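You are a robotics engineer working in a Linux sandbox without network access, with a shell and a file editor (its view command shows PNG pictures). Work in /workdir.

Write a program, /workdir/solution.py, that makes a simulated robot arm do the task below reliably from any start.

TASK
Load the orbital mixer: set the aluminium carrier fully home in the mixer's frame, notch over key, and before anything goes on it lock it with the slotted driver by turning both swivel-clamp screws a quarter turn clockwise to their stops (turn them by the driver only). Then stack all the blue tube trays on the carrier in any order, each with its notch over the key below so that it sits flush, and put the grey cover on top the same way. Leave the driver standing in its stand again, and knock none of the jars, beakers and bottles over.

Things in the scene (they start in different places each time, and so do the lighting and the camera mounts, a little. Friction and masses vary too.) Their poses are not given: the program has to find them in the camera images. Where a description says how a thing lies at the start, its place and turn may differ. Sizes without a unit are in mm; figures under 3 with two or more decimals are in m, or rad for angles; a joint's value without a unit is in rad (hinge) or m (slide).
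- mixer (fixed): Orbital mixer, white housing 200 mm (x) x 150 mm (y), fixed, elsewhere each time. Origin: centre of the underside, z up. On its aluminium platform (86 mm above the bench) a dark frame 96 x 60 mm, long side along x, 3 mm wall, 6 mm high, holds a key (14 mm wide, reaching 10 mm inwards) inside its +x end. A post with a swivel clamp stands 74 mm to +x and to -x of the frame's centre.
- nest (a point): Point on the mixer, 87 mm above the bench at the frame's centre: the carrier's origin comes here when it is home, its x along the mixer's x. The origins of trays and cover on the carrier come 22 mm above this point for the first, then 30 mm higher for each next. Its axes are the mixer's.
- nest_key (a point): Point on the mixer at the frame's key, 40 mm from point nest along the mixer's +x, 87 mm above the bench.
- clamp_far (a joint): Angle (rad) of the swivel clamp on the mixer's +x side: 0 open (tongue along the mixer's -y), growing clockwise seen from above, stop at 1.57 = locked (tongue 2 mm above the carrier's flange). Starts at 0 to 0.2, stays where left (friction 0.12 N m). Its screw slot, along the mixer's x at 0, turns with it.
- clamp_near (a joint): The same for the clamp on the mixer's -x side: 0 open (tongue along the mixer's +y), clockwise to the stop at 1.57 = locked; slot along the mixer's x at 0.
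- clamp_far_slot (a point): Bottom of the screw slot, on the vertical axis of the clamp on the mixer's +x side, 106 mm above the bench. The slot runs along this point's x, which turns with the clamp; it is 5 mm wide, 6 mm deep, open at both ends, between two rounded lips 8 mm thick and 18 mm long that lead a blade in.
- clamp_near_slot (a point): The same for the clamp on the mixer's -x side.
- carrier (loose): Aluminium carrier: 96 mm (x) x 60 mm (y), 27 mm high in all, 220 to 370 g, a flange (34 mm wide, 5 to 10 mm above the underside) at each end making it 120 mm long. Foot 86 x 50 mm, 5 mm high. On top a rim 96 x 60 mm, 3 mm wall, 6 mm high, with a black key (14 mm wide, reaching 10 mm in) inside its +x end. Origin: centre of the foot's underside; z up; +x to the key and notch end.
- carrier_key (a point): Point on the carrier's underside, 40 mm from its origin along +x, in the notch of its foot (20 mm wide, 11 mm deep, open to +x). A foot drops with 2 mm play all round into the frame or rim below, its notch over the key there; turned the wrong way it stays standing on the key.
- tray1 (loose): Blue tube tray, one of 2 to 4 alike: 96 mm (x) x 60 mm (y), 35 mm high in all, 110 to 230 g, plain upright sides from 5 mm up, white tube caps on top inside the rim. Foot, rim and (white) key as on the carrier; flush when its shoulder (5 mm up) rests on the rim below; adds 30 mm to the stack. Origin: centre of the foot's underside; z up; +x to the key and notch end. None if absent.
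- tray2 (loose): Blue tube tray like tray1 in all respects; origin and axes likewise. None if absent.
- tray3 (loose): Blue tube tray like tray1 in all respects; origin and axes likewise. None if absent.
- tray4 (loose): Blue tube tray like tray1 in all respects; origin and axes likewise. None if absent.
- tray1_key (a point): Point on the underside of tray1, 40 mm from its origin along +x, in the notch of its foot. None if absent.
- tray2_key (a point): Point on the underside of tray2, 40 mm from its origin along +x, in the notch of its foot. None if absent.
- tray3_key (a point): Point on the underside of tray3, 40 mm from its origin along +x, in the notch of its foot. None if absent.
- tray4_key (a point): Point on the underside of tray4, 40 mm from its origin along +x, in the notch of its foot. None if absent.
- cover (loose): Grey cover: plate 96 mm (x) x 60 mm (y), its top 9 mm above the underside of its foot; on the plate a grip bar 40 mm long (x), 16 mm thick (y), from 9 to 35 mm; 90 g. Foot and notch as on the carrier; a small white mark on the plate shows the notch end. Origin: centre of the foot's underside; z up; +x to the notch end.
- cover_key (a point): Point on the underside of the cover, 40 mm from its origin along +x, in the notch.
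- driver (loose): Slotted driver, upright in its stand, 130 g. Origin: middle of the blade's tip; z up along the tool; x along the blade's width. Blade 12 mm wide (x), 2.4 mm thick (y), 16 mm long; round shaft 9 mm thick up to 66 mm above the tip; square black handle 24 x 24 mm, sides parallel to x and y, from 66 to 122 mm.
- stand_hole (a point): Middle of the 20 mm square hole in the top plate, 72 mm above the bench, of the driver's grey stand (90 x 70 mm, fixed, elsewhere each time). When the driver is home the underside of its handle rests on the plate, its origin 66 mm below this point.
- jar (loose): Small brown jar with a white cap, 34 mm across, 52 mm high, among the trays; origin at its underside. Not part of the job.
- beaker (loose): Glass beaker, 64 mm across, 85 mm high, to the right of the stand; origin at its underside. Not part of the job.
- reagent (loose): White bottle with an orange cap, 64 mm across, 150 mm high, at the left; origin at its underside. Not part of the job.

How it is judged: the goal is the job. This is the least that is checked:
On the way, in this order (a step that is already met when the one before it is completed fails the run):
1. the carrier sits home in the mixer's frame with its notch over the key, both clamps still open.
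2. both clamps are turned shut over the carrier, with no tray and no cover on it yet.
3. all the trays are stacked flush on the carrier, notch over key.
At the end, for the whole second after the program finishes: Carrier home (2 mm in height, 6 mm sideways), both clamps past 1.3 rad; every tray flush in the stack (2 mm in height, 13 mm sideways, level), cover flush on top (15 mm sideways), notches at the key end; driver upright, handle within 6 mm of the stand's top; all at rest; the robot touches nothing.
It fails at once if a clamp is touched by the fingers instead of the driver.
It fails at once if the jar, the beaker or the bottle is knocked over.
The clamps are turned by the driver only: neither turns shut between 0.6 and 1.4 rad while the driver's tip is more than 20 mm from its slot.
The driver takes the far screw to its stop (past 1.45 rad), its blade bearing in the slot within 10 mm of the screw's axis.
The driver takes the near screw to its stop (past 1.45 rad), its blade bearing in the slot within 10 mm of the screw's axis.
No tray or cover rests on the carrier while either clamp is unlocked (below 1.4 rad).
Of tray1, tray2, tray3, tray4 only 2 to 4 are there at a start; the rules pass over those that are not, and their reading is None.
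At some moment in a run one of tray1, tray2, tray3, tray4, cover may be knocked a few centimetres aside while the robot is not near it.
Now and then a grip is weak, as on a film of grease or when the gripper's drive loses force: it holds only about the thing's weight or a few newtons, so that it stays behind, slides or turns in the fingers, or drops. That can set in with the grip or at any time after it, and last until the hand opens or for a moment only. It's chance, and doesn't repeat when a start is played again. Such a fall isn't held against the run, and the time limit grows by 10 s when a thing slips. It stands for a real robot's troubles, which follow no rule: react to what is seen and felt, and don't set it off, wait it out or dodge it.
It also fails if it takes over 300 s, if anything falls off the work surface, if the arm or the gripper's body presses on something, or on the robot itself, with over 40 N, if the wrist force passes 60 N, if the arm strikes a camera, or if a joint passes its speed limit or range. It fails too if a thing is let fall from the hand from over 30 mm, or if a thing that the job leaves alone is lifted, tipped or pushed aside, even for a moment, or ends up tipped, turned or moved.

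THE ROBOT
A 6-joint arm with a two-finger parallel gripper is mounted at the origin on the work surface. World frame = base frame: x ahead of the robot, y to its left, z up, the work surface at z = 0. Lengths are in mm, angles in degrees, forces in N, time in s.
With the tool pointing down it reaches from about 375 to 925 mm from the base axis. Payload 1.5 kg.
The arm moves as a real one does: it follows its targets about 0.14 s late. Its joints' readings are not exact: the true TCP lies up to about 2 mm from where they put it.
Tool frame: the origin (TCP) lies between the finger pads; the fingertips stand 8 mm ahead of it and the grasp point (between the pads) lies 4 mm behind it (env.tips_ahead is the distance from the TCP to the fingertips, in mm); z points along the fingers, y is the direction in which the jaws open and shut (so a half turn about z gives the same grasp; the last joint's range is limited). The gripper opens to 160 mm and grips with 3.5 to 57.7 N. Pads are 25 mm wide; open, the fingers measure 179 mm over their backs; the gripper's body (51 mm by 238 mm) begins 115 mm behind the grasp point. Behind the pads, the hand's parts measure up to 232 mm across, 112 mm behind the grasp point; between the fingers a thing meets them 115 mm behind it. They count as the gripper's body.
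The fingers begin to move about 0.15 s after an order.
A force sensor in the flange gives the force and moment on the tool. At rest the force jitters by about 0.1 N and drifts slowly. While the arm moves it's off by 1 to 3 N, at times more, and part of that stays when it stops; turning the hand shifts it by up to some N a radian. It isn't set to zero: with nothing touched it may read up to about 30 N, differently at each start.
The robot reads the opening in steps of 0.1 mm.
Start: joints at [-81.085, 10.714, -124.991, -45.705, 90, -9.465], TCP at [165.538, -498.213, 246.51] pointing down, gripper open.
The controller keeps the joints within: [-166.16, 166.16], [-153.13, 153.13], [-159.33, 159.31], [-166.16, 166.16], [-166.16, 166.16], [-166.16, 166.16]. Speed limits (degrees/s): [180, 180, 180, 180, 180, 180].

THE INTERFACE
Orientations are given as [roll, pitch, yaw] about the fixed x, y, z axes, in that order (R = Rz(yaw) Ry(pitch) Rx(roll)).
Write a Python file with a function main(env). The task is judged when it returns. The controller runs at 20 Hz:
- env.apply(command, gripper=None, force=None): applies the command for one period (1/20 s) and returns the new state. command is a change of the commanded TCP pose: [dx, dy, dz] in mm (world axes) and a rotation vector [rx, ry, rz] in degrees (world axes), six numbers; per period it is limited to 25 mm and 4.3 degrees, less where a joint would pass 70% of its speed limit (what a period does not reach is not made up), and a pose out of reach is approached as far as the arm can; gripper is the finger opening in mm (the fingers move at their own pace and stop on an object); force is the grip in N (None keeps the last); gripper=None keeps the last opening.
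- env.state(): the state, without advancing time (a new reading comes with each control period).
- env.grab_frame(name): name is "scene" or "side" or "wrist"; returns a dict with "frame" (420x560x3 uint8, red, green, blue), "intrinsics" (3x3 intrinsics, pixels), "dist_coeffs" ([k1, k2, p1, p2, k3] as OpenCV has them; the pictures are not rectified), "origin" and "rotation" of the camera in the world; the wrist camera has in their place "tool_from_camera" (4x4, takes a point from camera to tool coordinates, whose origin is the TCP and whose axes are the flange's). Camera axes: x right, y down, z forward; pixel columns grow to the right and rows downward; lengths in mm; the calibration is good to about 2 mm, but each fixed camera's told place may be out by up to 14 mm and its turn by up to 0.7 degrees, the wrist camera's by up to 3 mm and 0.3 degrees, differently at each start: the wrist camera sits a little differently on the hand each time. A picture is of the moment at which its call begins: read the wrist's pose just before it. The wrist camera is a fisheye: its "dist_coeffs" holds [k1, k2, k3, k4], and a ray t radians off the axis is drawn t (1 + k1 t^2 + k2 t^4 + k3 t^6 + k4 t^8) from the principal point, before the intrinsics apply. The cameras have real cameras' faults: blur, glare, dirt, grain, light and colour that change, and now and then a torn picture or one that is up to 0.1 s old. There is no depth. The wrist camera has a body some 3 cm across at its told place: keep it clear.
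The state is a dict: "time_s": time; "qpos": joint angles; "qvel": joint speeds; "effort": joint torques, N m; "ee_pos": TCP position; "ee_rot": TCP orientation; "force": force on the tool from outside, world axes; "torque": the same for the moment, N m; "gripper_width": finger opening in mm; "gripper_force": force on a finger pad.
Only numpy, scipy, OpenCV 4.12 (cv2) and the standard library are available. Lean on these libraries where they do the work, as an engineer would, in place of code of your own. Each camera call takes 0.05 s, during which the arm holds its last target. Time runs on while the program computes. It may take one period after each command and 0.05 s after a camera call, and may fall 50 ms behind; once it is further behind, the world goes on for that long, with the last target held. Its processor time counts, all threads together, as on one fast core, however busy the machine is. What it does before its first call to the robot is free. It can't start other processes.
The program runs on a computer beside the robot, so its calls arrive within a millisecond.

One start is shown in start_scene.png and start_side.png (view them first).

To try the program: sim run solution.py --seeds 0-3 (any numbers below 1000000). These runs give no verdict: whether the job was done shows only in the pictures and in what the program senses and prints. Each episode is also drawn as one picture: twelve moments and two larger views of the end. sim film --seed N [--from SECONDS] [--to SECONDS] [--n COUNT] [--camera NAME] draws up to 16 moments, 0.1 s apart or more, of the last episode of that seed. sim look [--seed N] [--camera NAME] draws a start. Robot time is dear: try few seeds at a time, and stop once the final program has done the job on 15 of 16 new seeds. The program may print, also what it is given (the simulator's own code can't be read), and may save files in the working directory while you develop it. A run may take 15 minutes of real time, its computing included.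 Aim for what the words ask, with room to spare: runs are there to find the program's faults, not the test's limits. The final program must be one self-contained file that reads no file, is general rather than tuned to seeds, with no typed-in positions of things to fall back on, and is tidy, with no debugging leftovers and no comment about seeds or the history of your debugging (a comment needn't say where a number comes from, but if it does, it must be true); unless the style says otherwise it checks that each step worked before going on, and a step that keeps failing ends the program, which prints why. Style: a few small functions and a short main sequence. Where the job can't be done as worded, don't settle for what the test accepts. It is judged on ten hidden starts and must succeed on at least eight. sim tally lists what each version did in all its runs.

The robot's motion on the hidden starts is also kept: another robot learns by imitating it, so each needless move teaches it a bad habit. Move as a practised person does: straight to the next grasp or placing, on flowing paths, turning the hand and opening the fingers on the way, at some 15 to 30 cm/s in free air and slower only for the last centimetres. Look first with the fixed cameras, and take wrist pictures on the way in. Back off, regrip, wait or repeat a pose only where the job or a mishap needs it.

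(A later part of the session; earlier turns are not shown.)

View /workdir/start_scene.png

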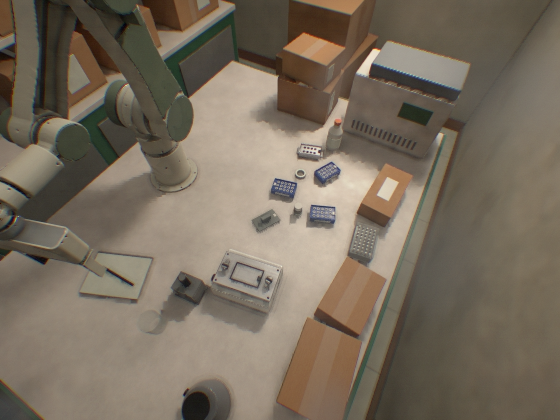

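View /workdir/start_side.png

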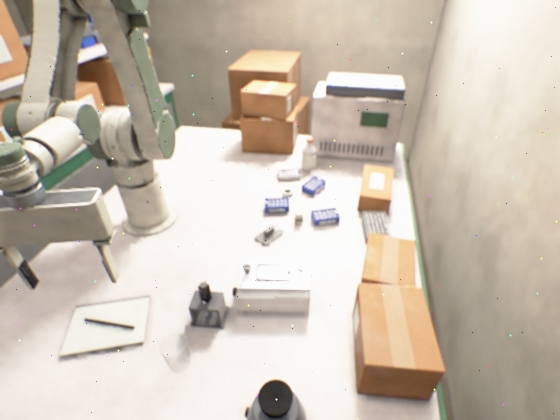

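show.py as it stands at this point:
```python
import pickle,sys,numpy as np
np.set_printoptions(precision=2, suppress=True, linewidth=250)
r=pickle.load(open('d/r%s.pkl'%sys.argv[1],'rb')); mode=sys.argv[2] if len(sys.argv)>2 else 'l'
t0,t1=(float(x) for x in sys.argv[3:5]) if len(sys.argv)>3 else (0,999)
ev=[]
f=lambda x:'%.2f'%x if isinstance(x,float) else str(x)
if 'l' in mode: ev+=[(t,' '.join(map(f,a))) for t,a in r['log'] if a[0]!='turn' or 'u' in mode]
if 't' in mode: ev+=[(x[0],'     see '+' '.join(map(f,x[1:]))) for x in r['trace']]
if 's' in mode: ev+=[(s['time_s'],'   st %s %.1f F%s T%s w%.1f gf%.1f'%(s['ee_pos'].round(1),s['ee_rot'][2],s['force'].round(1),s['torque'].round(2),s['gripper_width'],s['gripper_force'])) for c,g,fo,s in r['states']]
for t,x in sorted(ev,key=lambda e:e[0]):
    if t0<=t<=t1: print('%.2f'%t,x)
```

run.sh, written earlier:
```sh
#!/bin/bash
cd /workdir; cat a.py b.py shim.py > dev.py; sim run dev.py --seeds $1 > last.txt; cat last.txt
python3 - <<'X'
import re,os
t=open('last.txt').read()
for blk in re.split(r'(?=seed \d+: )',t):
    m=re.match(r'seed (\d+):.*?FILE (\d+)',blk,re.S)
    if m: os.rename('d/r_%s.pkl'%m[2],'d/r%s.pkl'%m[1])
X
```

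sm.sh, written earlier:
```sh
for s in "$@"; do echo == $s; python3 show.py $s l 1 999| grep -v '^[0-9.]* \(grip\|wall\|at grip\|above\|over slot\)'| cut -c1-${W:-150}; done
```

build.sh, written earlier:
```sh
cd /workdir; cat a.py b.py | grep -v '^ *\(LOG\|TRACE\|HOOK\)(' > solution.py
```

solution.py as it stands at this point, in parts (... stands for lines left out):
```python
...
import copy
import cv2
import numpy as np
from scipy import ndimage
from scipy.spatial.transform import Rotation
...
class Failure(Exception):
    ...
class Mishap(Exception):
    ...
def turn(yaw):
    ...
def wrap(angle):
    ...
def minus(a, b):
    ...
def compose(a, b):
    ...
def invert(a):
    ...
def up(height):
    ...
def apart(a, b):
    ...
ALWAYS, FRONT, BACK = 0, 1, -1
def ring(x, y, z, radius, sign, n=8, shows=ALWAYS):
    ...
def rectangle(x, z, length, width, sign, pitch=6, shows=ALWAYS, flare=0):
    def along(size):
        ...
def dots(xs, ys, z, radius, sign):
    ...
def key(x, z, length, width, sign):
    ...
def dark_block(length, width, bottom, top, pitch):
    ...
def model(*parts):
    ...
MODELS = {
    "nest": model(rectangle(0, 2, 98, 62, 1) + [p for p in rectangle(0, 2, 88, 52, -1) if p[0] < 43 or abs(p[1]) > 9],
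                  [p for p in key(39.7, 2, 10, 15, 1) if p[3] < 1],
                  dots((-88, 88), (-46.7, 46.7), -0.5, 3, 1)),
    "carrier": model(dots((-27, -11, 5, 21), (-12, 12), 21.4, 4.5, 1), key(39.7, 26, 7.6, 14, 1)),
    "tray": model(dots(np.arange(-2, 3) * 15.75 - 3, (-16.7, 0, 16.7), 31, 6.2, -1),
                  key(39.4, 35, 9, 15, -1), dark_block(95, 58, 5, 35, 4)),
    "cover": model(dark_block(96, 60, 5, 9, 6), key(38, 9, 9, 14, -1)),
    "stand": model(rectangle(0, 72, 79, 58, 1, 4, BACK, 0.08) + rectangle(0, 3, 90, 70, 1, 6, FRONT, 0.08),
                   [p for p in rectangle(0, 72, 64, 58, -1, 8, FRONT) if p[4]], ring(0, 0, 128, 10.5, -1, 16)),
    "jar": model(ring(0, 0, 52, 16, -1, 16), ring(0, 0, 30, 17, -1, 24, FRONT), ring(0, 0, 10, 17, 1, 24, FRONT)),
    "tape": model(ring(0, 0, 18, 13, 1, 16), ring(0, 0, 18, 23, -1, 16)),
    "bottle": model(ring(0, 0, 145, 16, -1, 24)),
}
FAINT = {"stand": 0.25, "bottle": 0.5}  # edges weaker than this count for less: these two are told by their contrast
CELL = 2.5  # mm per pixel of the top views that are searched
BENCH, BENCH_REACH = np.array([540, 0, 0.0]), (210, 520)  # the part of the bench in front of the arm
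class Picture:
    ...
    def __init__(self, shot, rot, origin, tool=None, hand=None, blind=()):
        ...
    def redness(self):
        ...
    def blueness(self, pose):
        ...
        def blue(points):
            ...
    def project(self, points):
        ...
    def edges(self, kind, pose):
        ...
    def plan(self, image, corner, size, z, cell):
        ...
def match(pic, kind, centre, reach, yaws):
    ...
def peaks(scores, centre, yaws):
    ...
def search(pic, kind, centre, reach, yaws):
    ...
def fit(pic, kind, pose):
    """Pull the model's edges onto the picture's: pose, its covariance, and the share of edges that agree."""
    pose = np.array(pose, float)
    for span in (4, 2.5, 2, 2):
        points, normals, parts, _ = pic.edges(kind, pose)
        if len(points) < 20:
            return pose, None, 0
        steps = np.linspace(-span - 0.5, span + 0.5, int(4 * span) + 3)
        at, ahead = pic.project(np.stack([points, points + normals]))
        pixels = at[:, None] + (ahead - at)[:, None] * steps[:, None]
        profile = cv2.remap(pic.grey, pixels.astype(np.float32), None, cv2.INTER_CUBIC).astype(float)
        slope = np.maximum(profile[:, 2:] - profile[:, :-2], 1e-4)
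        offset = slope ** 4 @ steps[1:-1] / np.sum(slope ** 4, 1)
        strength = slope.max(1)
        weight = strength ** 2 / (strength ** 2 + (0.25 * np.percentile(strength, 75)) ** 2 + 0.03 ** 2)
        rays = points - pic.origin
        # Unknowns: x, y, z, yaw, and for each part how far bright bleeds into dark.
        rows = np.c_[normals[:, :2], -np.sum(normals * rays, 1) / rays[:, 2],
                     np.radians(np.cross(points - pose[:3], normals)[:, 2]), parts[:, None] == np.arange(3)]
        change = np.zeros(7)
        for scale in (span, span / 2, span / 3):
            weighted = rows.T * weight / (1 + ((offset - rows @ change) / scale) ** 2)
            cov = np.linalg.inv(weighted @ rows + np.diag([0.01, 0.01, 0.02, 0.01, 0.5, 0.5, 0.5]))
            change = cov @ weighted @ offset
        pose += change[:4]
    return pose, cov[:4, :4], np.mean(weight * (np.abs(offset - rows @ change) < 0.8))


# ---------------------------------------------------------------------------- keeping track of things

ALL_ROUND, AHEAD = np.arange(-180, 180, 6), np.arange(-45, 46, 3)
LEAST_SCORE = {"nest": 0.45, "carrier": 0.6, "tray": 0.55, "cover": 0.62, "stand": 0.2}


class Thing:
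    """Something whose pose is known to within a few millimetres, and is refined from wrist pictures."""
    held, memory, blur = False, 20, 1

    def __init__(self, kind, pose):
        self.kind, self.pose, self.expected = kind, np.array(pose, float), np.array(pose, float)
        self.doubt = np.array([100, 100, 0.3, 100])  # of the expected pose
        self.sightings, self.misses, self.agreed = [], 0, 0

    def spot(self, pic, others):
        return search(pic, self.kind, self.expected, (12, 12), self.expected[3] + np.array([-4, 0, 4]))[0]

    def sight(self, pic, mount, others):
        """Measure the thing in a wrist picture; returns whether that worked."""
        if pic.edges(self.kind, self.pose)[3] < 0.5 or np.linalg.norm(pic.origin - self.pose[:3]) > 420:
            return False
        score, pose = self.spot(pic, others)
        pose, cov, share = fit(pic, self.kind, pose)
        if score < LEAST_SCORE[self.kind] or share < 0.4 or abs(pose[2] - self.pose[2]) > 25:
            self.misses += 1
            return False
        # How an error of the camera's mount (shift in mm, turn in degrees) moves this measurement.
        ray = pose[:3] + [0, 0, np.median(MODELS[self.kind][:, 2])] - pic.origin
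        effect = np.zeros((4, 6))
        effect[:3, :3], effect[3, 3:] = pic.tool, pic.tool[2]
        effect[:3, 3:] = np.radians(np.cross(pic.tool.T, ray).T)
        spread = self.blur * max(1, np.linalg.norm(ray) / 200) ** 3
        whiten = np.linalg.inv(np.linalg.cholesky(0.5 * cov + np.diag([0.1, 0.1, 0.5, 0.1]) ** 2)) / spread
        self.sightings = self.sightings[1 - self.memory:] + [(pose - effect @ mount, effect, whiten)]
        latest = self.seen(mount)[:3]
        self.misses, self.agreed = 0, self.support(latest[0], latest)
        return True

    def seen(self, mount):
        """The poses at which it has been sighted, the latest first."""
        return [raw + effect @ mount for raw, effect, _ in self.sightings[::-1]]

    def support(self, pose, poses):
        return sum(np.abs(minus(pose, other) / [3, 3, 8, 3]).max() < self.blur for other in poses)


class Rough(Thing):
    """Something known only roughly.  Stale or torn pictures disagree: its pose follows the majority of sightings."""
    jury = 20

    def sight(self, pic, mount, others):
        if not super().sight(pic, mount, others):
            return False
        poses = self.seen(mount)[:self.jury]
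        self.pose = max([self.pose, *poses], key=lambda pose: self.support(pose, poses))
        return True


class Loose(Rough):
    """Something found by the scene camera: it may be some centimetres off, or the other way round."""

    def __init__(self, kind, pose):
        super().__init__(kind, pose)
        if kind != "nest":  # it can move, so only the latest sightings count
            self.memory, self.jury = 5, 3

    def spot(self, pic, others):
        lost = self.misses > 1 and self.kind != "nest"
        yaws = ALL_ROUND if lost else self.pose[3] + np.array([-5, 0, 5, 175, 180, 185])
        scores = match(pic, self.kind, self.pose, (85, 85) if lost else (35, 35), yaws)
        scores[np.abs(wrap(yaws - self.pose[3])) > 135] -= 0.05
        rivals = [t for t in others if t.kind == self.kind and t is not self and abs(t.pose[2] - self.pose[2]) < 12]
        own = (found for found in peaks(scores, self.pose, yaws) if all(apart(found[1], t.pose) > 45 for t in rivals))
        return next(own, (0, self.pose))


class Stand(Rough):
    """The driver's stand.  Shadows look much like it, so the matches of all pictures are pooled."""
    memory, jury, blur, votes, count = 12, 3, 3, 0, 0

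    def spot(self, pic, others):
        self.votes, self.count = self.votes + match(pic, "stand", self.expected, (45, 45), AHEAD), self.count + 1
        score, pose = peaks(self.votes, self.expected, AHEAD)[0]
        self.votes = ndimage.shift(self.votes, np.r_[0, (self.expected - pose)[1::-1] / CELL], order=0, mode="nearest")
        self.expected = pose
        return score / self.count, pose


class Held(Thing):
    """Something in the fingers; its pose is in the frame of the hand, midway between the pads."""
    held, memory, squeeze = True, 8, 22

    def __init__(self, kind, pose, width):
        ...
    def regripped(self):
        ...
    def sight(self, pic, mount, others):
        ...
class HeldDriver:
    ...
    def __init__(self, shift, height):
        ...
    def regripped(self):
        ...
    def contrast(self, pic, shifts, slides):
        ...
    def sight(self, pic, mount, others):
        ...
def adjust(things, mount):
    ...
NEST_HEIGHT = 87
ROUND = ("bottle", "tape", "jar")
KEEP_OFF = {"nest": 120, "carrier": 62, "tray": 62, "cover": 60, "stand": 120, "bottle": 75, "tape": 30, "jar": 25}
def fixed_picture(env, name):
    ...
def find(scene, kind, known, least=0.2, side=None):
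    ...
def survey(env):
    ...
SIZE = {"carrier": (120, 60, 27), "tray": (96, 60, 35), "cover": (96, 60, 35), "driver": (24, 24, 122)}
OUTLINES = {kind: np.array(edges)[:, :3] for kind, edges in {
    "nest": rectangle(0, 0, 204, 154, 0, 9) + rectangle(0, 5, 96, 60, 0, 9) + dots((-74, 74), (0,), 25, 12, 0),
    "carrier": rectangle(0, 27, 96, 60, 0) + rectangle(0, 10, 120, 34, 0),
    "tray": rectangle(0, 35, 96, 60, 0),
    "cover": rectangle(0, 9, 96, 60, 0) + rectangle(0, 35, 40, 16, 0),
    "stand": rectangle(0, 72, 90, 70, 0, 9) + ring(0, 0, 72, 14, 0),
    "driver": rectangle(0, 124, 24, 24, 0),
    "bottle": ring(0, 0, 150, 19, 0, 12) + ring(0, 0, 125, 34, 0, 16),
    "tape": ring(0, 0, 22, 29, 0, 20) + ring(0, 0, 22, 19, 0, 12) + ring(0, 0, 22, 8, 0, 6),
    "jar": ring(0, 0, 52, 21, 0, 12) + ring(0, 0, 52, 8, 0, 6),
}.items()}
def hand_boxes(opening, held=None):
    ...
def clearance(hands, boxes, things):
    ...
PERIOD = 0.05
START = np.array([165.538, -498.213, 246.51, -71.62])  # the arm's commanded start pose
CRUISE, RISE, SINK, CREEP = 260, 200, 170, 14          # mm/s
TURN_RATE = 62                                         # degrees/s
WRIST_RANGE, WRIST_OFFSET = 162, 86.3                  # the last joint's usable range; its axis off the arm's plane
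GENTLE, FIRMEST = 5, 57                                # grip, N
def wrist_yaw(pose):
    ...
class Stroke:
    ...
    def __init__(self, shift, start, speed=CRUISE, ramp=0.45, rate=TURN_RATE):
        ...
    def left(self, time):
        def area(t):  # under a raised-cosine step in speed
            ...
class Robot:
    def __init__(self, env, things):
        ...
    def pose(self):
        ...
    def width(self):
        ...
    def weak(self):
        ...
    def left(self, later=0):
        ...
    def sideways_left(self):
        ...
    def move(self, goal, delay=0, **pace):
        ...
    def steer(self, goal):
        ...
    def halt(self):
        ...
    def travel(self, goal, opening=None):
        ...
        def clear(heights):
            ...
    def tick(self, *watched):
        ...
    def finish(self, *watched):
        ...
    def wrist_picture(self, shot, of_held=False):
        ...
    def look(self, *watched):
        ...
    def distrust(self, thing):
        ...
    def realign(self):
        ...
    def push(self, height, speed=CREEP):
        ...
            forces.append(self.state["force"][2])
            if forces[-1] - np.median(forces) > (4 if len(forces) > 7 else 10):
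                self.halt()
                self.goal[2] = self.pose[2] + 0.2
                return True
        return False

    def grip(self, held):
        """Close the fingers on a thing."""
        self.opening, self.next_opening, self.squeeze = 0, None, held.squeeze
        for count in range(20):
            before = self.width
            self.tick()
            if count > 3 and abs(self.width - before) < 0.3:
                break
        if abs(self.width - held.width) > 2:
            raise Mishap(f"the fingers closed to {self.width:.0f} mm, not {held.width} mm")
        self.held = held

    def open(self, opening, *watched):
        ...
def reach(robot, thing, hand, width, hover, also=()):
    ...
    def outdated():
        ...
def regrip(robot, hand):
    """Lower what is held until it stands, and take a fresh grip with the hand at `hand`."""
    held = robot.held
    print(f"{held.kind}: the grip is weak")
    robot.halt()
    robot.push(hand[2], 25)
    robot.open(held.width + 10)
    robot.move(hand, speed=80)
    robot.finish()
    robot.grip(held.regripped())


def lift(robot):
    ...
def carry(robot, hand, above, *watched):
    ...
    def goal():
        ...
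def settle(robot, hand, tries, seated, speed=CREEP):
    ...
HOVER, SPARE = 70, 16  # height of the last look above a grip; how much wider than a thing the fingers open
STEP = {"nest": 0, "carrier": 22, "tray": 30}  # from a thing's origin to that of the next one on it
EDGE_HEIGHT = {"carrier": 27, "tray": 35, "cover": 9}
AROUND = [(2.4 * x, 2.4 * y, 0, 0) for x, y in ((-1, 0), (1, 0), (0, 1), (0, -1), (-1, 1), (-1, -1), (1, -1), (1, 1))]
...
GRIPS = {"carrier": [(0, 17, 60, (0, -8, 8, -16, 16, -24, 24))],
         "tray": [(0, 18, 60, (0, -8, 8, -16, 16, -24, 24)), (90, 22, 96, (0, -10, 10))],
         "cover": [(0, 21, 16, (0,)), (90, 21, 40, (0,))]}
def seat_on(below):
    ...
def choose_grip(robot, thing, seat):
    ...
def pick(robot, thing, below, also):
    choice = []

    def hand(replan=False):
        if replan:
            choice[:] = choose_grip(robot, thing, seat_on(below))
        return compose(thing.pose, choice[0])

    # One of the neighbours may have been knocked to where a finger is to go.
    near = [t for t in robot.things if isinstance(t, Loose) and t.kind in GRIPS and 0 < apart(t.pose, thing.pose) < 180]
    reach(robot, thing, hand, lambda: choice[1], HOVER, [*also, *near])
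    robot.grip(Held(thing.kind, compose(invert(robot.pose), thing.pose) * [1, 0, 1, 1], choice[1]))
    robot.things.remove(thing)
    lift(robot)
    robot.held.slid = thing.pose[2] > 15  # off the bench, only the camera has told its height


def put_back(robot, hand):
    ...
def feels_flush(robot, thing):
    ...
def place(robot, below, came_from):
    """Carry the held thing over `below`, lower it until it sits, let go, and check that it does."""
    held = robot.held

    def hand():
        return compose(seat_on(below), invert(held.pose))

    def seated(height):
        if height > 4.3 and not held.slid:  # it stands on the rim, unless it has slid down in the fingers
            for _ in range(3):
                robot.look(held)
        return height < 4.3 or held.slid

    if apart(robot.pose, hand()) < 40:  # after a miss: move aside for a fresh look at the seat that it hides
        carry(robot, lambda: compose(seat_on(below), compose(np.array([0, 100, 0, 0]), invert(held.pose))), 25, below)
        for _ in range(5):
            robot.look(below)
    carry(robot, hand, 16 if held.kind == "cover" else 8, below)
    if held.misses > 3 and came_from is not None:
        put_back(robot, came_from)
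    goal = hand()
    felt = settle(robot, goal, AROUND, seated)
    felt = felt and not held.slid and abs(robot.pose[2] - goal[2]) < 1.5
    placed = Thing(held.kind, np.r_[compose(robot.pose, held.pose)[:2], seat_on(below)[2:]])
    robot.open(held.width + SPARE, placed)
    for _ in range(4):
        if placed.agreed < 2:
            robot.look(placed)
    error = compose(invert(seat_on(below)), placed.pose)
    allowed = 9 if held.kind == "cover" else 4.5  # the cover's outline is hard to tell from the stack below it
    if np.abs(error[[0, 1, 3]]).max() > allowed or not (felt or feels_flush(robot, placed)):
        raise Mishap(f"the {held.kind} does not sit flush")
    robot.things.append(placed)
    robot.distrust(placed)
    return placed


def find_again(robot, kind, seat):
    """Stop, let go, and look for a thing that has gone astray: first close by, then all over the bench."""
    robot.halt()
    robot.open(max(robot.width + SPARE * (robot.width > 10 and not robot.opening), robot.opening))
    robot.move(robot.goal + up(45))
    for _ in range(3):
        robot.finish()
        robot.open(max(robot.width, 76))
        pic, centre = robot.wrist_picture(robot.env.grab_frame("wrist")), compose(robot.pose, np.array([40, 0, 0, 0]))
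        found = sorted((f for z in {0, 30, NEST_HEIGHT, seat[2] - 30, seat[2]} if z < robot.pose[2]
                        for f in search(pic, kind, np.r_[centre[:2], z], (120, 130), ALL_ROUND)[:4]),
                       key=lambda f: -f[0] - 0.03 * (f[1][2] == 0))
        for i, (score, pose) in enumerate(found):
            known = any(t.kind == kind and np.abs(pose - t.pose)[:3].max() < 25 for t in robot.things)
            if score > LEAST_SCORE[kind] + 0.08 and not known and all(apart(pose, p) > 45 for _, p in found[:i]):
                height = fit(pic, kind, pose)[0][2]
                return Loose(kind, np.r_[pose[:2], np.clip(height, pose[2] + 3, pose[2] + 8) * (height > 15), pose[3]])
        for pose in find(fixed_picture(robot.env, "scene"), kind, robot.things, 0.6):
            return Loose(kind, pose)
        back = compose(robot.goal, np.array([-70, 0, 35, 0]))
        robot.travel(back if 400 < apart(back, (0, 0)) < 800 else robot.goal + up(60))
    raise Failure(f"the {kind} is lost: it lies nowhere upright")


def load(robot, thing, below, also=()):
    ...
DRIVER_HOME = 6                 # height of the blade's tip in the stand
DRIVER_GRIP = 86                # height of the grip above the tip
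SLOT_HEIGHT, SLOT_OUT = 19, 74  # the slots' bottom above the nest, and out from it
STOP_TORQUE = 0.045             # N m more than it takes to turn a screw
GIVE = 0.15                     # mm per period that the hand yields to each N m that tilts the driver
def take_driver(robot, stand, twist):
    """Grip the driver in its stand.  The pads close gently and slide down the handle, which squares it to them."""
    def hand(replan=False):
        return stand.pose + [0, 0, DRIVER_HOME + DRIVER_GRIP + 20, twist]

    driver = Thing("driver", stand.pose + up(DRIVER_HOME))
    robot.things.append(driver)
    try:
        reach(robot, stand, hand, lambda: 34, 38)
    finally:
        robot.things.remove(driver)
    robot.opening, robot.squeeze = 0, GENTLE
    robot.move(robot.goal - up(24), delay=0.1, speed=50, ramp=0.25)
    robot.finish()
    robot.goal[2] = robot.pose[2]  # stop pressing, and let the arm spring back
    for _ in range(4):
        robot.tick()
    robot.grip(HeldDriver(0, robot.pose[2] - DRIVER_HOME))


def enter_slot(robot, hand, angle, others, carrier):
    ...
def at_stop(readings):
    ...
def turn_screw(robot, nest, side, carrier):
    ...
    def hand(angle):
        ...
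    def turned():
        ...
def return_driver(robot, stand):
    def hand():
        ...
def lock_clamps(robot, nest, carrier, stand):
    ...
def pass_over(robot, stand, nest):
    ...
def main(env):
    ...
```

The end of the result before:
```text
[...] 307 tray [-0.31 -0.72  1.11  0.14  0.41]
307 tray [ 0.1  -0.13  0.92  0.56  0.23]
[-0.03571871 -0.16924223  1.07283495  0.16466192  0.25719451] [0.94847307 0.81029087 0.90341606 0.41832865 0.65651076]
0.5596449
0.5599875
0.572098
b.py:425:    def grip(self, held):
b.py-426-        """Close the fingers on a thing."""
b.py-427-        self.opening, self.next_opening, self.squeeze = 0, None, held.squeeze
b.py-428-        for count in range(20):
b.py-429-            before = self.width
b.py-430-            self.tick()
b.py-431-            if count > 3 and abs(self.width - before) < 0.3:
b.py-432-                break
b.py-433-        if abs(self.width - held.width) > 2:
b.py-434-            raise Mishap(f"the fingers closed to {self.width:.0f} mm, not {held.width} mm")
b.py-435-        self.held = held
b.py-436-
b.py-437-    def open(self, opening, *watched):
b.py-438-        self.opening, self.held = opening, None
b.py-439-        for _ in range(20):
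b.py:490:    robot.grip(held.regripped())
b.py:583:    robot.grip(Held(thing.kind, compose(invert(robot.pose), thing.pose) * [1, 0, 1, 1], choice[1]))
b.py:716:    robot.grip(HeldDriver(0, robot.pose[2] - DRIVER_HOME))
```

```bash
cd /workdir && cp solution.py solution_v2.py && python3 - <<'E'
import re
a=open('a.py').read(); b=open('b.py').read()
def rep(old,new):
    global a,b
    assert (a.count(old)+b.count(old))==1,(old,a.count(old),b.count(old))
    a=a.replace(old,new); b=b.replace(old,new)
rep("    held, memory, blur = False, 20, 1\n","    held, memory, blur, lenience = False, 20, 1, 0\n")
print([l for l in (a+b).splitlines() if 'LEAST_SCORE[self' in l])
a=a.replace("LEAST_SCORE[self.kind]","LEAST_SCORE[self.kind] - self.lenience"); b=b.replace("LEAST_SCORE[self.kind]","LEAST_SCORE[self.kind] - self.lenience")
rep("    held, memory, squeeze = True, 8, 22\n","    held, memory, squeeze = True, 8, 22\n    lenience = 0.2  # nothing else can be there, so a faint match will do\n")
rep('''    def grip(self, held):
        """Close the fingers on a thing."""
        self.opening, self.next_opening, self.squeeze = 0, None, held.squeeze
''','''    def grip(self, width, squeeze):
        """Close the fingers on a thing of this width."""
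        self.opening, self.next_opening, self.squeeze = 0, None, squeeze
''')
rep('''        if abs(self.width - held.width) > 2:
            raise Mishap(f"the fingers closed to {self.width:.0f} mm, not {held.width} mm")
        self.held = held
''','''        if abs(self.width - width) > 2:
            raise Mishap(f"the fingers closed to {self.width:.0f} mm, not {width} mm")
''')
rep("    robot.grip(held.regripped())\n","    robot.grip(held.width, held.squeeze)\n    robot.held = held.regripped()\n")
rep("    robot.grip(Held(thing.kind, compose(invert(robot.pose), thing.pose) * [1, 0, 1, 1], choice[1]))\n",
    "    robot.grip(choice[1], Held.squeeze)\n    robot.held = Held(thing.kind, compose(invert(robot.pose), thing.pose), choice[1])\n")
rep("    robot.grip(HeldDriver(0, robot.pose[2] - DRIVER_HOME))\n","    robot.grip(HeldDriver.width, HeldDriver.squeeze)\n    robot.held = HeldDriver(0, robot.pose[2] - DRIVER_HOME)\n")
rep("    if held.misses > 3 and came_from is not None:\n","    if held.misses > 3 and came_from is not None and held.kind != \"cover\":  # the cover hangs level from its bar\n")
rep('''    def seated(height):
        if height > 4.3 and''','''    def seated(height):
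        held.slid |= height > 7.5  # higher than the rim could hold it
        if height > 4.3 and''')
rep('''                        for f in search(pic, kind, np.r_[centre[:2], z], (120, 130), ALL_ROUND)[:4]),
''','''                        for f in search(pic, kind, np.r_[centre[:2], z], (120, 130), ALL_ROUND)[:4]
                        if z == 0 or any(apart(f[1], t.pose) < KEEP_OFF.get(t.kind, 0) for t in robot.things)),
''')
rep('''                return Loose(kind, np.r_[pose[:2], np.clip(height, pose[2] + 3, pose[2] + 8) * (height > 15), pose[3]])
''','''                height = np.clip(height, pose[2] + 3, pose[2] + 8) if min(height, pose[2]) > 15 else 0
                return Loose(kind, np.r_[pose[:2], height, pose[3]])
''')
open('a.py','w').write(a); open('b.py','w').write(b)
E
bash build.sh; diff solution_v2.py solution.py; bash run.sh 307 | grep -v drawn; bash sm.sh 307
```

```text
['        TRACE(self, score, share, pose, score > LEAST_SCORE[self.kind] and share > 0.4)', '        if score < LEAST_SCORE[self.kind] or share < 0.4 or abs(pose[2] - self.pose[2]) > 25:']
240c240
<     held, memory, blur = False, 20, 1
---
>     held, memory, blur, lenience = False, 20, 1, 0
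256c256
<         if score < LEAST_SCORE[self.kind] or share < 0.4 or abs(pose[2] - self.pose[2]) > 25:
---
>         if score < LEAST_SCORE[self.kind] - self.lenience or share < 0.4 or abs(pose[2] - self.pose[2]) > 25:
323a324
>     lenience = 0.2  # nothing else can be there, so a faint match will do
654,656c655,657
<     def grip(self, held):
<         """Close the fingers on a thing."""
<         self.opening, self.next_opening, self.squeeze = 0, None, held.squeeze
---
>     def grip(self, width, squeeze):
>         """Close the fingers on a thing of this width."""
>         self.opening, self.next_opening, self.squeeze = 0, None, squeeze
662,664c663,664
<         if abs(self.width - held.width) > 2:
<             raise Mishap(f"the fingers closed to {self.width:.0f} mm, not {held.width} mm")
<         self.held = held
---
>         if abs(self.width - width) > 2:
>             raise Mishap(f"the fingers closed to {self.width:.0f} mm, not {width} mm")
717c717,718
<     robot.grip(held.regripped())
---
>     robot.grip(held.width, held.squeeze)
>     robot.held = held.regripped()
808c809,810
<     robot.grip(Held(thing.kind, compose(invert(robot.pose), thing.pose) * [1, 0, 1, 1], choice[1]))
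---
>     robot.grip(choice[1], Held.squeeze)
>     robot.held = Held(thing.kind, compose(invert(robot.pose), thing.pose), choice[1])
841a844
>         held.slid |= height > 7.5  # higher than the rim could hold it
852c855
<     if held.misses > 3 and came_from is not None:
---
>     if held.misses > 3 and came_from is not None and held.kind != "cover":  # the cover hangs level from its bar
881c884,885
<                         for f in search(pic, kind, np.r_[centre[:2], z], (120, 130), ALL_ROUND)[:4]),
---
>                         for f in search(pic, kind, np.r_[centre[:2], z], (120, 130), ALL_ROUND)[:4]
>                         if z == 0 or any(apart(f[1], t.pose) < KEEP_OFF.get(t.kind, 0) for t in robot.things)),
887c891,892
<                 return Loose(kind, np.r_[pose[:2], np.clip(height, pose[2] + 3, pose[2] + 8) * (height > 15), pose[3]])
---
>                 height = np.clip(height, pose[2] + 3, pose[2] + 8) if min(height, pose[2]) > 15 else 0
>                 return Loose(kind, np.r_[pose[:2], height, pose[3]])
935c940,941
<     robot.grip(HeldDriver(0, robot.pose[2] - DRIVER_HOME))
---
>     robot.grip(HeldDriver.width, HeldDriver.squeeze)
>     robot.held = HeldDriver(0, robot.pose[2] - DRIVER_HOME)
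seed 307: ran (81.82 s, 2.17 s of it while the program computed)
  peaks (forces smoothed over 0.04 s; joint_speed as a share of its limit): {'wrist_N': 9.64, 'joint_speed': 0.47}
  printed:
    done: carrier locked, 4 trays and the cover stacked
    END 80.5167 FILE 1799227963386206517
1 run
== 307
11.73 landed None True [ 0.23 -0.04  0.25  0.04]
12.03 placed 2 True [ 0.84 -0.93  0.03  0.27]
15.73 driver 23.79 [  0.     0.   -85.73   0.  ]
19.63 landed None True [ 1.06 -0.46 -0.79  0.01]
21.93 stop True 118.98 2.01 [-0.05  0.27  0.1 ] [0.03 0.02 0.03 0.01 0.02 0.02 0.03 0.04 0.03 0.04 0.03 0.06 0.09 0.1 ] 23.79
26.38 landed None True [ 1.13 -0.78 -0.85  0.  ]
28.63 stop True 118.02 0.84 [ 0.51 -0.15  0.11] [0.04 0.01 0.02 0.02 0.02 0.02 0.02 0.03 0.03 0.02 0.03 0.03 0.07 0.11] 23.79
32.78 landed None False [-0.14 -0.1  -4.02 -0.02]
34.23 driver home [ 0.27 -0.4  -0.45  0.  ]
41.48 landed None True [ 1.13 -0.42 -0.24  0.02]
41.78 placed 2 True [ 1.65 -0.94 -0.07 -0.07]
50.56 landed None True [ 0.32 -0.18 -0.33 -0.  ]
50.86 placed 2 True [ 1.31 -0.87 -0.01  0.02]
60.03 landed None False [ 0.42 -0.31 -3.87 -0.05]
60.28 placed 2 False [ 0.66 -0.26 -0.15 -0.05]
62.53 felt top True -1.03
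70.93 landed None True [ 1.03 -0.43 -0.12  0.02]
71.23 placed 2 True [ 1.47 -1.04  0.03  0.09]
79.32 landed None True [ 0.9  -0.38 -0.62  0.02]
79.62 placed 0 True [ 0.8  -0.57  0.    0.  ]
```

```bash
cd /workdir && python3 show.py 307 lt 53 62 | cut -c1-190; python3 show.py 307 s 54 60.1 | awk 'NR%3==0' | cut -c1-130
```

```text
53.08      see tray False 0.77258414 0.68 [ 654.62  155.22   -1.47 -155.46] True
53.08      see tray False 0.8588122 0.59 [601.98 287.93   4.82  -3.11] True
53.28      see tray False 0.7518517 0.65 [ 655.1   155.48   -0.05 -155.31] True
53.48      see tray False 0.7349371 0.58 [ 653.92  154.45   -7.31 -155.27] True
54.08 at grip tray [-0.57 -0.07  0.4  -0.  ] [ 655.16  155.48   -0.02 -155.33] [-2.96 -2.82  0.71  0.01 -0.07  0.86]
54.58      see tray True 0.76542664 0.60 [  -1.42   -0.39  -21.36 -180.59] True
54.78      see tray True 0.77196527 0.58 [  -1.39   -0.36  -21.28 -180.56] True
56.18      see tray True 0.7913921 0.71 [  -0.65   -0.2   -20.05 -180.55] True
56.18      see tray False 0.6058503 0.49 [ 532.6  -206.9   143.26   12.5 ] True
56.38      see tray True 0.79911256 0.70 [  -0.8    -0.22  -20.62 -180.54] True
56.38      see tray False 0.6348909 0.56 [ 531.27 -209.14  141.59   12.25] True
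56.58      see tray True 0.812741 0.70 [  -0.6    -0.2   -19.91 -180.46] True
56.58      see tray False 0.6617248 0.52 [ 531.27 -208.73  142.53   12.32] True
56.78      see tray True 0.80260277 0.71 [  -0.56   -0.17  -19.86 -180.46] True
56.78      see tray False 0.71285796 0.55 [ 530.07 -210.28  140.86   12.13] True
56.98      see tray True 0.79913163 0.69 [  -0.66   -0.15  -20.03 -180.43] True
56.98      see tray False 0.77906483 0.60 [ 530.22 -209.64  141.98   12.06] True
57.18      see tray True 0.79330814 0.65 [  -0.68   -0.11  -20.03 -180.46] True
57.18      see tray False 0.8332683 0.62 [ 529.88 -209.66  142.27   11.57] True
57.38      see tray True 0.7956672 0.65 [  -0.62   -0.07  -19.7  -180.47] True
57.38      see tray False 0.82866824 0.68 [ 529.34 -210.31  140.78   11.72] True
57.58      see tray True 0.759688 0.64 [  -0.67   -0.08  -19.68 -180.42] True
57.58      see tray False 0.7863094 0.73 [ 529.33 -210.98  138.44   11.74] True
57.78      see tray True 0.6666047 0.66 [  -0.56   -0.07  -19.41 -180.49] True
57.78      see tray False 0.7707429 0.68 [ 529.3  -210.78  139.37   11.74] True
57.98      see tray True 0.6305621 0.64 [  -0.62   -0.09  -19.57 -180.59] True
57.98      see tray False 0.78410673 0.73 [ 529.35 -211.02  139.4    11.67] True
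58.18      see tray True 0.67590964 0.65 [  -0.54   -0.11  -19.59 -180.67] True
58.18      see tray False 0.84937274 0.69 [ 529.37 -211.    138.87   11.79] True
58.38      see tray True 0.67256325 0.65 [  -0.59   -0.18  -19.96 -180.64] True
58.83 above [ 0.33 -0.12 17.64  0.13] held [  -0.43   -0.1   -19.2  -180.5 ] False below [ 529.28 -210.95  139.08   11.79] [-2.78 -2.84  0.56  0.02 -0.11  0.86]
60.03 landed None False [ 0.42 -0.31 -3.87 -0.05]
60.08      see tray False 0.67095983 0.53 [ 530.86 -210.97  165.91   11.75] True
60.28 placed 2 False [ 0.66 -0.26 -0.15 -0.05]
60.28      see tray False 0.6608439 0.57 [ 530.5  -210.85  166.7    11.71] True
54.13    st [655.1 155.5  18.3] 24.7 F[-7.1 -4.3 -1.8] T[-0.06  0.07  0.07] w76.0 gf0.0
54.28    st [655.8 155.5  18.9] 24.7 F[-7.  -4.  -2.1] T[-0.05  0.07  0.07] w71.6 gf0.0
54.43    st [655.7 155.5  18.8] 24.7 F[-6.9 -4.3 -2.4] T[-0.04  0.11  0.07] w59.9 gf22.0
54.58    st [655.8 155.6  18.8] 24.7 F[-6.7 -4.2 -2.1] T[-0.01  0.06  0.06] w59.9 gf22.0
54.78    st [654.4 155.3  19.8] 24.7 F[-7.2 -4.5 -4.2] T[-0.07  0.12  0.05] w59.9 gf22.0
54.98    st [655.5 155.4  31.1] 24.7 F[-6.5 -4.3 -4.2] T[-0.08  0.09  0.04] w59.9 gf22.0
55.13    st [654.9 155.4  40.4] 24.6 F[-7.2 -3.2 -4. ] T[-0.05  0.07  0.06] w59.9 gf22.0
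55.28    st [653.3 153.1  55.7] 23.1 F[-6.6 -4.2 -4.8] T[0.   0.07 0.06] w59.9 gf22.0
55.43    st [650.4 143.3  81.8] 17.9 F[-6.2 -3.  -2.9] T[0.   0.07 0.05] w59.9 gf22.0
55.58    st [645.5 126.9 112.3] 9.5 F[-7.4 -2.8 -4.9] T[-0.04  0.09  0.  ] w59.9 gf22.0
55.73    st [639.3 109.1 142.5] 0.4 F[-7.2 -2.4 -2.8] T[-0.03  0.09 -0.01] w59.9 gf22.0
55.88    st [633.1  91.4 172.5] -8.9 F[-7.1 -2.7 -3.7] T[-0.02  0.11 -0.04] w59.9 gf22.0
56.03    st [627.8  73.7 199.3] -18.2 F[-5.2 -2.6 -3. ] T[-0.01  0.1  -0.05] w59.9 gf22.0
56.18    st [621.9  56.  212.8] -27.5 F[-5.9 -2.3 -2. ] T[ 0.01  0.1  -0.07] w59.9 gf22.0
56.38    st [612.4  34.5 213.3] -39.1 F[-5.1  0.5 -2.3] T[ 0.16  0.11 -0.08] w59.9 gf22.0
56.58    st [604.8  12.4 213.3] -50.5 F[-4.6 -0.6 -3.1] T[ 0.17  0.09 -0.1 ] w59.9 gf22.0
56.78    st [597.2  -9.7 213.4] -62.0 F[-5.6  0.6 -4.1] T[ 0.18  0.07 -0.11] w59.9 gf22.0
56.98    st [589.7 -31.6 213.6] -73.4 F[-3.5  1.7 -2.9] T[ 0.19  0.05 -0.12] w59.9 gf22.0
57.18    st [582.2 -53.5 213.7] -84.9 F[-2.8 -0.8 -3.7] T[ 0.2   0.03 -0.1 ] w59.9 gf22.0
57.38    st [574.6 -75.2 213.8] -96.5 F[-3.1  0.2 -3.3] T[ 0.2   0.03 -0.09] w59.9 gf22.0
57.58    st [567.  -96.8 213.9] -108.0 F[-4.1 -0.7 -3.9] T[ 0.2  -0.   -0.07] w59.9 gf22.0
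57.78    st [ 559.4 -118.4  214. ] -119.5 F[-2.1 -1.9 -3. ] T[ 0.2  -0.01 -0.06] w59.9 gf22.0
57.98    st [ 551.9 -140.3  214. ] -131.0 F[-1.  -0.7 -2.5] T[ 0.2  -0.04 -0.02] w59.9 gf22.0
58.18    st [ 544.4 -162.2  214. ] -142.6 F[-2.2 -1.9 -3.7] T[ 0.17 -0.04  0.  ] w59.9 gf22.0
58.38    st [ 537.  -184.1  214. ] -154.0 F[-1.3 -1.7 -2.4] T[ 0.17 -0.06  0.04] w59.9 gf22.0
58.58    st [ 530.  -203.4  214. ] -163.9 F[-1.8 -4.  -3.6] T[ 0.04 -0.02  0.04] w59.9 gf22.0
58.73    st [ 529.4 -210.7  213.1] -167.1 F[-1.2 -4.1 -2.3] T[-0.01 -0.05  0.06] w59.9 gf22.0
58.88    st [ 528.2 -210.6  200.9] -167.7 F[-1.8 -4.  -4.2] T[ 0.03 -0.04  0.06] w59.9 gf22.0
59.03    st [ 528.1 -210.5  195.2] -167.7 F[-2.3 -3.4 -3.2] T[ 0.03 -0.04  0.06] w59.9 gf22.0
59.18    st [ 529.3 -211.1  194.5] -167.7 F[-2.4 -3.8 -2.7] T[ 0.01 -0.05  0.06] w59.9 gf22.0
59.33    st [ 529. -211.  192.] -167.7 F[-2.3 -4.5 -3.3] T[ 0.02 -0.04  0.07] w59.9 gf22.0
59.48    st [ 529.  -211.   189.8] -167.7 F[-1.9 -4.3 -3.2] T[ 0.03 -0.04  0.08] w59.9 gf22.0
59.63    st [ 528.9 -211.1  187.6] -167.8 F[-2.7 -4.6 -2.5] T[0.08 0.   0.07] w59.9 gf22.0
59.78    st [ 529.9 -211.4  186.5] -167.7 F[-1.9 -3.9  0.2] T[ 0.23 -0.    0.07] w59.9 gf22.0
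59.93    st [ 529.4 -211.4  184.5] -167.8 F[-1.7 -4.9  0.2] T[-0.02 -0.1   0.1 ] w59.9 gf22.0
60.08    st [ 529.3 -211.4  184.3] -167.8 F[-1.5 -5.1  0.3] T[-0.06 -0.15  0.08] w59.9 gf22.0
```

```bash
cd /workdir && cat miss.py; bash run.sh 207 miss.py | grep -v drawn; bash sm.sh 207 | grep -v "stop\|grip"
```

```text
_place=place; _hit=set(); _seat=seat_on; _off=[0]
def seat_on(b): return _seat(b)+[0,_off[0],0,0]
def place(robot,below,came):
    k=robot.held.kind
    _off[0]=0 if k in _hit else 6.5; _hit.add(k)
    try: return _place(robot,below,came)
    finally: _off[0]=0
seed 207: stopped at 142.27 s: the arm or the gripper's body pressed on something with over 40 N (gripper body/arm wrist3 on tray1_c5) (142.27 s, 4.58 s of it while the program computed)
  peaks (forces smoothed over 0.04 s; joint_speed as a share of its limit): {'wrist_N': 44.3, 'joint_speed': 0.53}
  printed:
    Traceback (most recent call last):
      File "/workdir/dev.py", line 1115, in main
        pickle.dump(_rec, open('d/r_%d.pkl' % n, 'wb'))
        ~~~~~~~~~~~^^^^^^^^^^^^^^^^^^^^^^^^^^^^^^^^^^^^
    OSError: [Errno 27] File too large
    carrier: the carrier does not sit flush
    tray: the tray does not sit flush
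    tray: the grip is weak
    cover: the cover does not sit flush
        ~~~~^^^^^^^^^^^^^^^^^^^^^^^^^^^
      File "/workdir/dev.py", line 814, in pick
        reach(robot, thing, hand, lambda: choice[1], HOVER, [*also, *near])
        ~~~~~^^^^^^^^^^^^^^^^^^^^^^^^^^^^^^^^^^^^^^^^^^^^^^^^^^^^^^^^^^^^^^
      File "/workdir/dev.py", line 687, in reach
        if robot.tick(thing, *also) and not outdated():
           ~~~~~~~~~~^^^^^^^^^^^^^^
      File "/workdir/dev.py", line 600, in tick
        self.state = self.env.apply([*step[:3], 0, 0, step[3]], gripper=self.opening, force=self.squeeze)
                     ~~~~~~~~~~~~~~^^^^^^^^^^^^^^^^^^^^^^^^^^^^^^^^^^^^^^^^^^^^^^^^^^^^^^^^^^^^^^^^^^^^^^
      File "/workdir/dev.py", line 1104, in apply
        st = s.e.apply(c, gripper=gripper, force=force); _now[0] = st['time_s']; _rec['states'].append((list(c), gripper, force, st)); return st
    Over: ended
    
    END 142.175 FILE 1799228139717938547
1 run
== 207
Traceback (most recent call last):
  File "/workdir/show.py", line 3, in <module>
    r=pickle.load(open('d/r%s.pkl'%sys.argv[1],'rb')); mode=sys.argv[2] if len(sys.argv)>2 else 'l'
_pickle.UnpicklingError: pickle data was truncated
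```

```bash
cd /workdir && sim film --seed 207 --from 130 --to 142.2 --n 16 --camera side; sim film --seed 207 --from 130 --to 142.2 --n 16 --camera wrist; ls -la d/r207.pkl; ulimit -f
```

```text
picture: /workdir/pics/part_4_207.png
picture: /workdir/pics/part_5_207.png
-rw-r--r-- 1 agent agent 67108864 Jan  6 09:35 d/r207.pkl
unlimited
```

View /workdir/pics/part_4_207.png

View /workdir/pics/part_5_207.png

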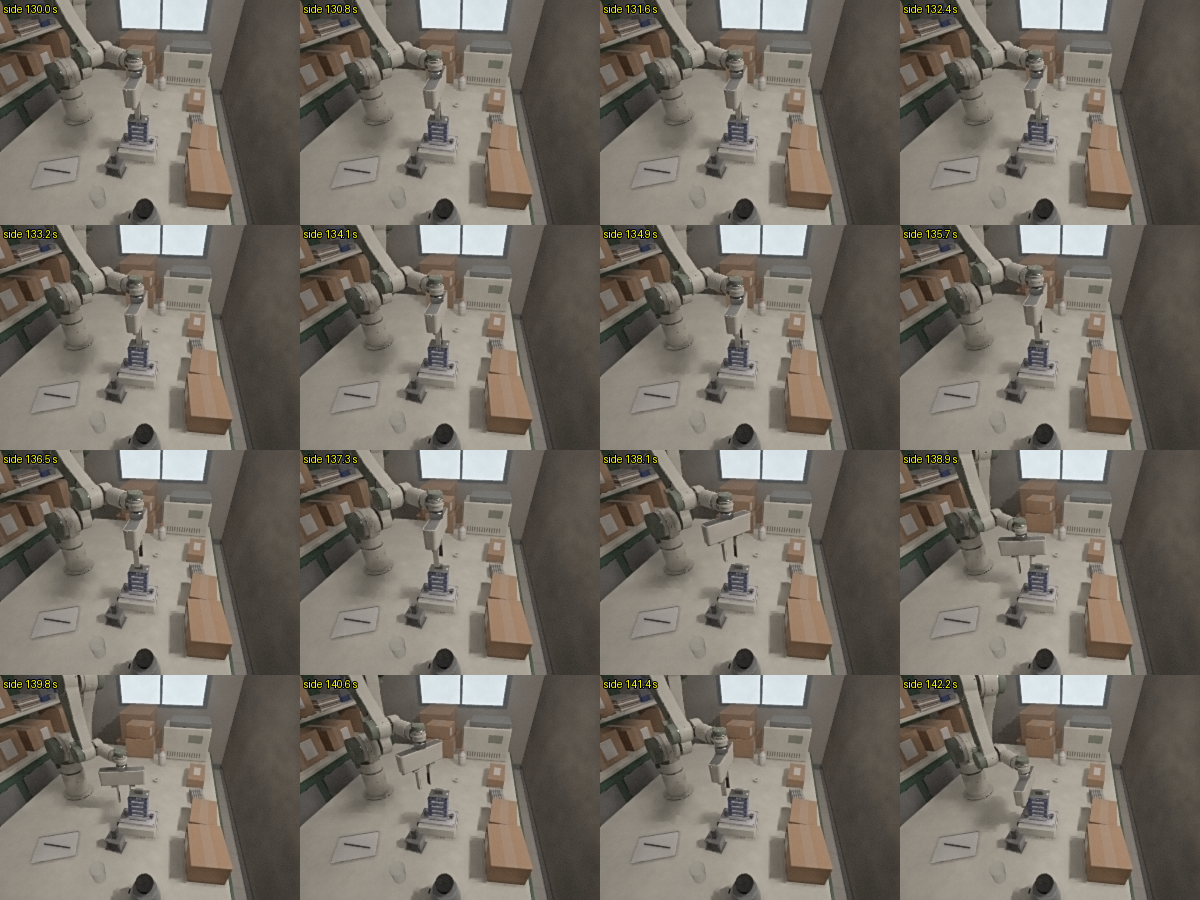

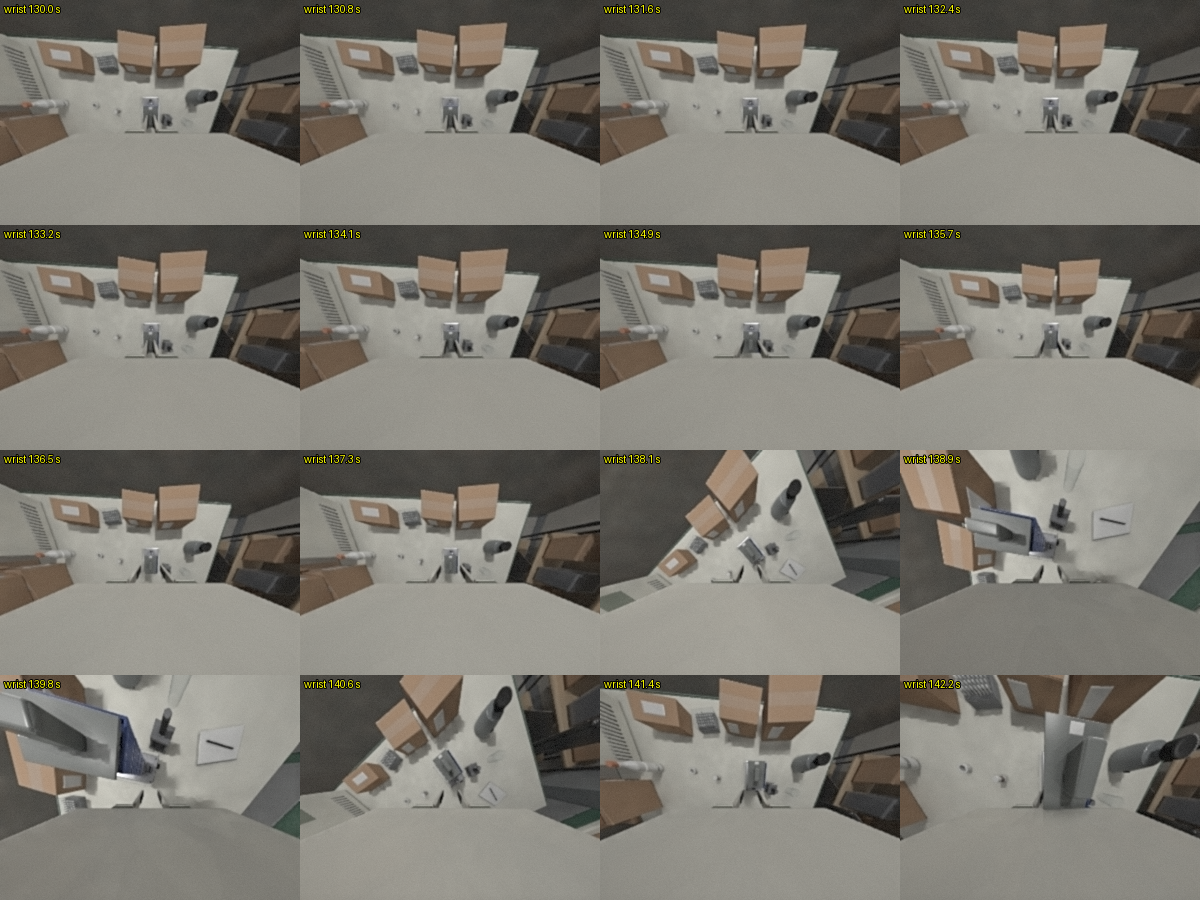

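```bash
cd /workdir && grep -n "^def place" -A75 b.py
```

```text
612:def place(robot, below, came_from):
613-    """Carry the held thing over `below`, lower it until it sits, let go, and check that it does."""
614-    held = robot.held
615-
616-    def hand():
617-        return compose(seat_on(below), invert(held.pose))
618-
619-    def seated(height):
620-        held.slid |= height > 7.5  # higher than the rim could hold it
621-        if height > 4.3 and not held.slid:  # it stands on the rim, unless it has slid down in the fingers
622-            for _ in range(3):
623-                robot.look(held)
624-        return height < 4.3 or held.slid
625-
626-    if apart(robot.pose, hand()) < 40:  # after a miss: move aside for a fresh look at the seat that it hides
627-        carry(robot, lambda: compose(seat_on(below), compose(np.array([0, 100, 0, 0]), invert(held.pose))), 25, below)
628-        for _ in range(5):
629-            robot.look(below)
630-    carry(robot, hand, 16 if held.kind == "cover" else 8, below)
631-    LOG("above", minus(robot.pose, hand()), "held", held.pose, held.slid, "below", below.pose, robot.mount)
632-    if held.misses > 3 and came_from is not None and held.kind != "cover":  # the cover hangs level from its bar
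633-        put_back(robot, came_from)
634-    goal = hand()
635-    felt = settle(robot, goal, AROUND, seated)
636-    felt = felt and not held.slid and abs(robot.pose[2] - goal[2]) < 1.5
637-    HOOK(robot, below)
638-    placed = Thing(held.kind, np.r_[compose(robot.pose, held.pose)[:2], seat_on(below)[2:]])
639-    robot.open(held.width + SPARE, placed)
640-    for _ in range(4):
641-        if placed.agreed < 2:
642-            robot.look(placed)
643-    error = compose(invert(seat_on(below)), placed.pose)
644-    LOG("placed", placed.agreed, felt, error)
645-    allowed = 9 if held.kind == "cover" else 4.5  # the cover's outline is hard to tell from the stack below it
646-    if np.abs(error[[0, 1, 3]]).max() > allowed or not (felt or feels_flush(robot, placed)):
647-        raise Mishap(f"the {held.kind} does not sit flush")
648-    robot.things.append(placed)
649-    robot.distrust(placed)
650-    return placed
651-
652-
653-def find_again(robot, kind, seat):
654-    """Stop, let go, and look for a thing that has gone astray: first close by, then all over the bench."""
655-    robot.halt()
656-    robot.open(max(robot.width + SPARE * (robot.width > 10 and not robot.opening), robot.opening))
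657-    robot.move(robot.goal + up(45))
658-    for _ in range(3):
659-        robot.finish()
660-        robot.open(max(robot.width, 76))
661-        pic, centre = robot.wrist_picture(robot.env.grab_frame("wrist")), compose(robot.pose, np.array([40, 0, 0, 0]))
662-        found = sorted((f for z in {0, 30, NEST_HEIGHT, seat[2] - 30, seat[2]} if z < robot.pose[2]
663-                        for f in search(pic, kind, np.r_[centre[:2], z], (120, 130), ALL_ROUND)[:4]
664-                        if z == 0 or any(apart(f[1], t.pose) < KEEP_OFF.get(t.kind, 0) for t in robot.things)),
665-                       key=lambda f: -f[0] - 0.03 * (f[1][2] == 0))
666-        LOG("find_again", found[:4])
667-        for i, (score, pose) in enumerate(found):
668-            known = any(t.kind == kind and np.abs(pose - t.pose)[:3].max() < 25 for t in robot.things)
669-            if score > LEAST_SCORE[kind] + 0.08 and not known and all(apart(pose, p) > 45 for _, p in found[:i]):
670-                height = fit(pic, kind, pose)[0][2]
671-                height = np.clip(height, pose[2] + 3, pose[2] + 8) if min(height, pose[2]) > 15 else 0
672-                return Loose(kind, np.r_[pose[:2], height, pose[3]])
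673-        for pose in find(fixed_picture(robot.env, "scene"), kind, robot.things, 0.6):
674-            return Loose(kind, pose)
675-        back = compose(robot.goal, np.array([-70, 0, 35, 0]))
676-        robot.travel(back if 400 < apart(back, (0, 0)) < 800 else robot.goal + up(60))
677-    raise Failure(f"the {kind} is lost: it lies nowhere upright")
678-
679-
680-def load(robot, thing, below, also=()):
681-    """Put a thing on `below`; returns it in its new place."""
682-    for attempt in range(5):
683-        try:
684-            pick(robot, thing, below, also)
685-            return place(robot, below, robot.goal.copy() if attempt < 2 else None)
686-        except Mishap as mishap:
687-            print(f"{thing.kind}: {mishap}")
```

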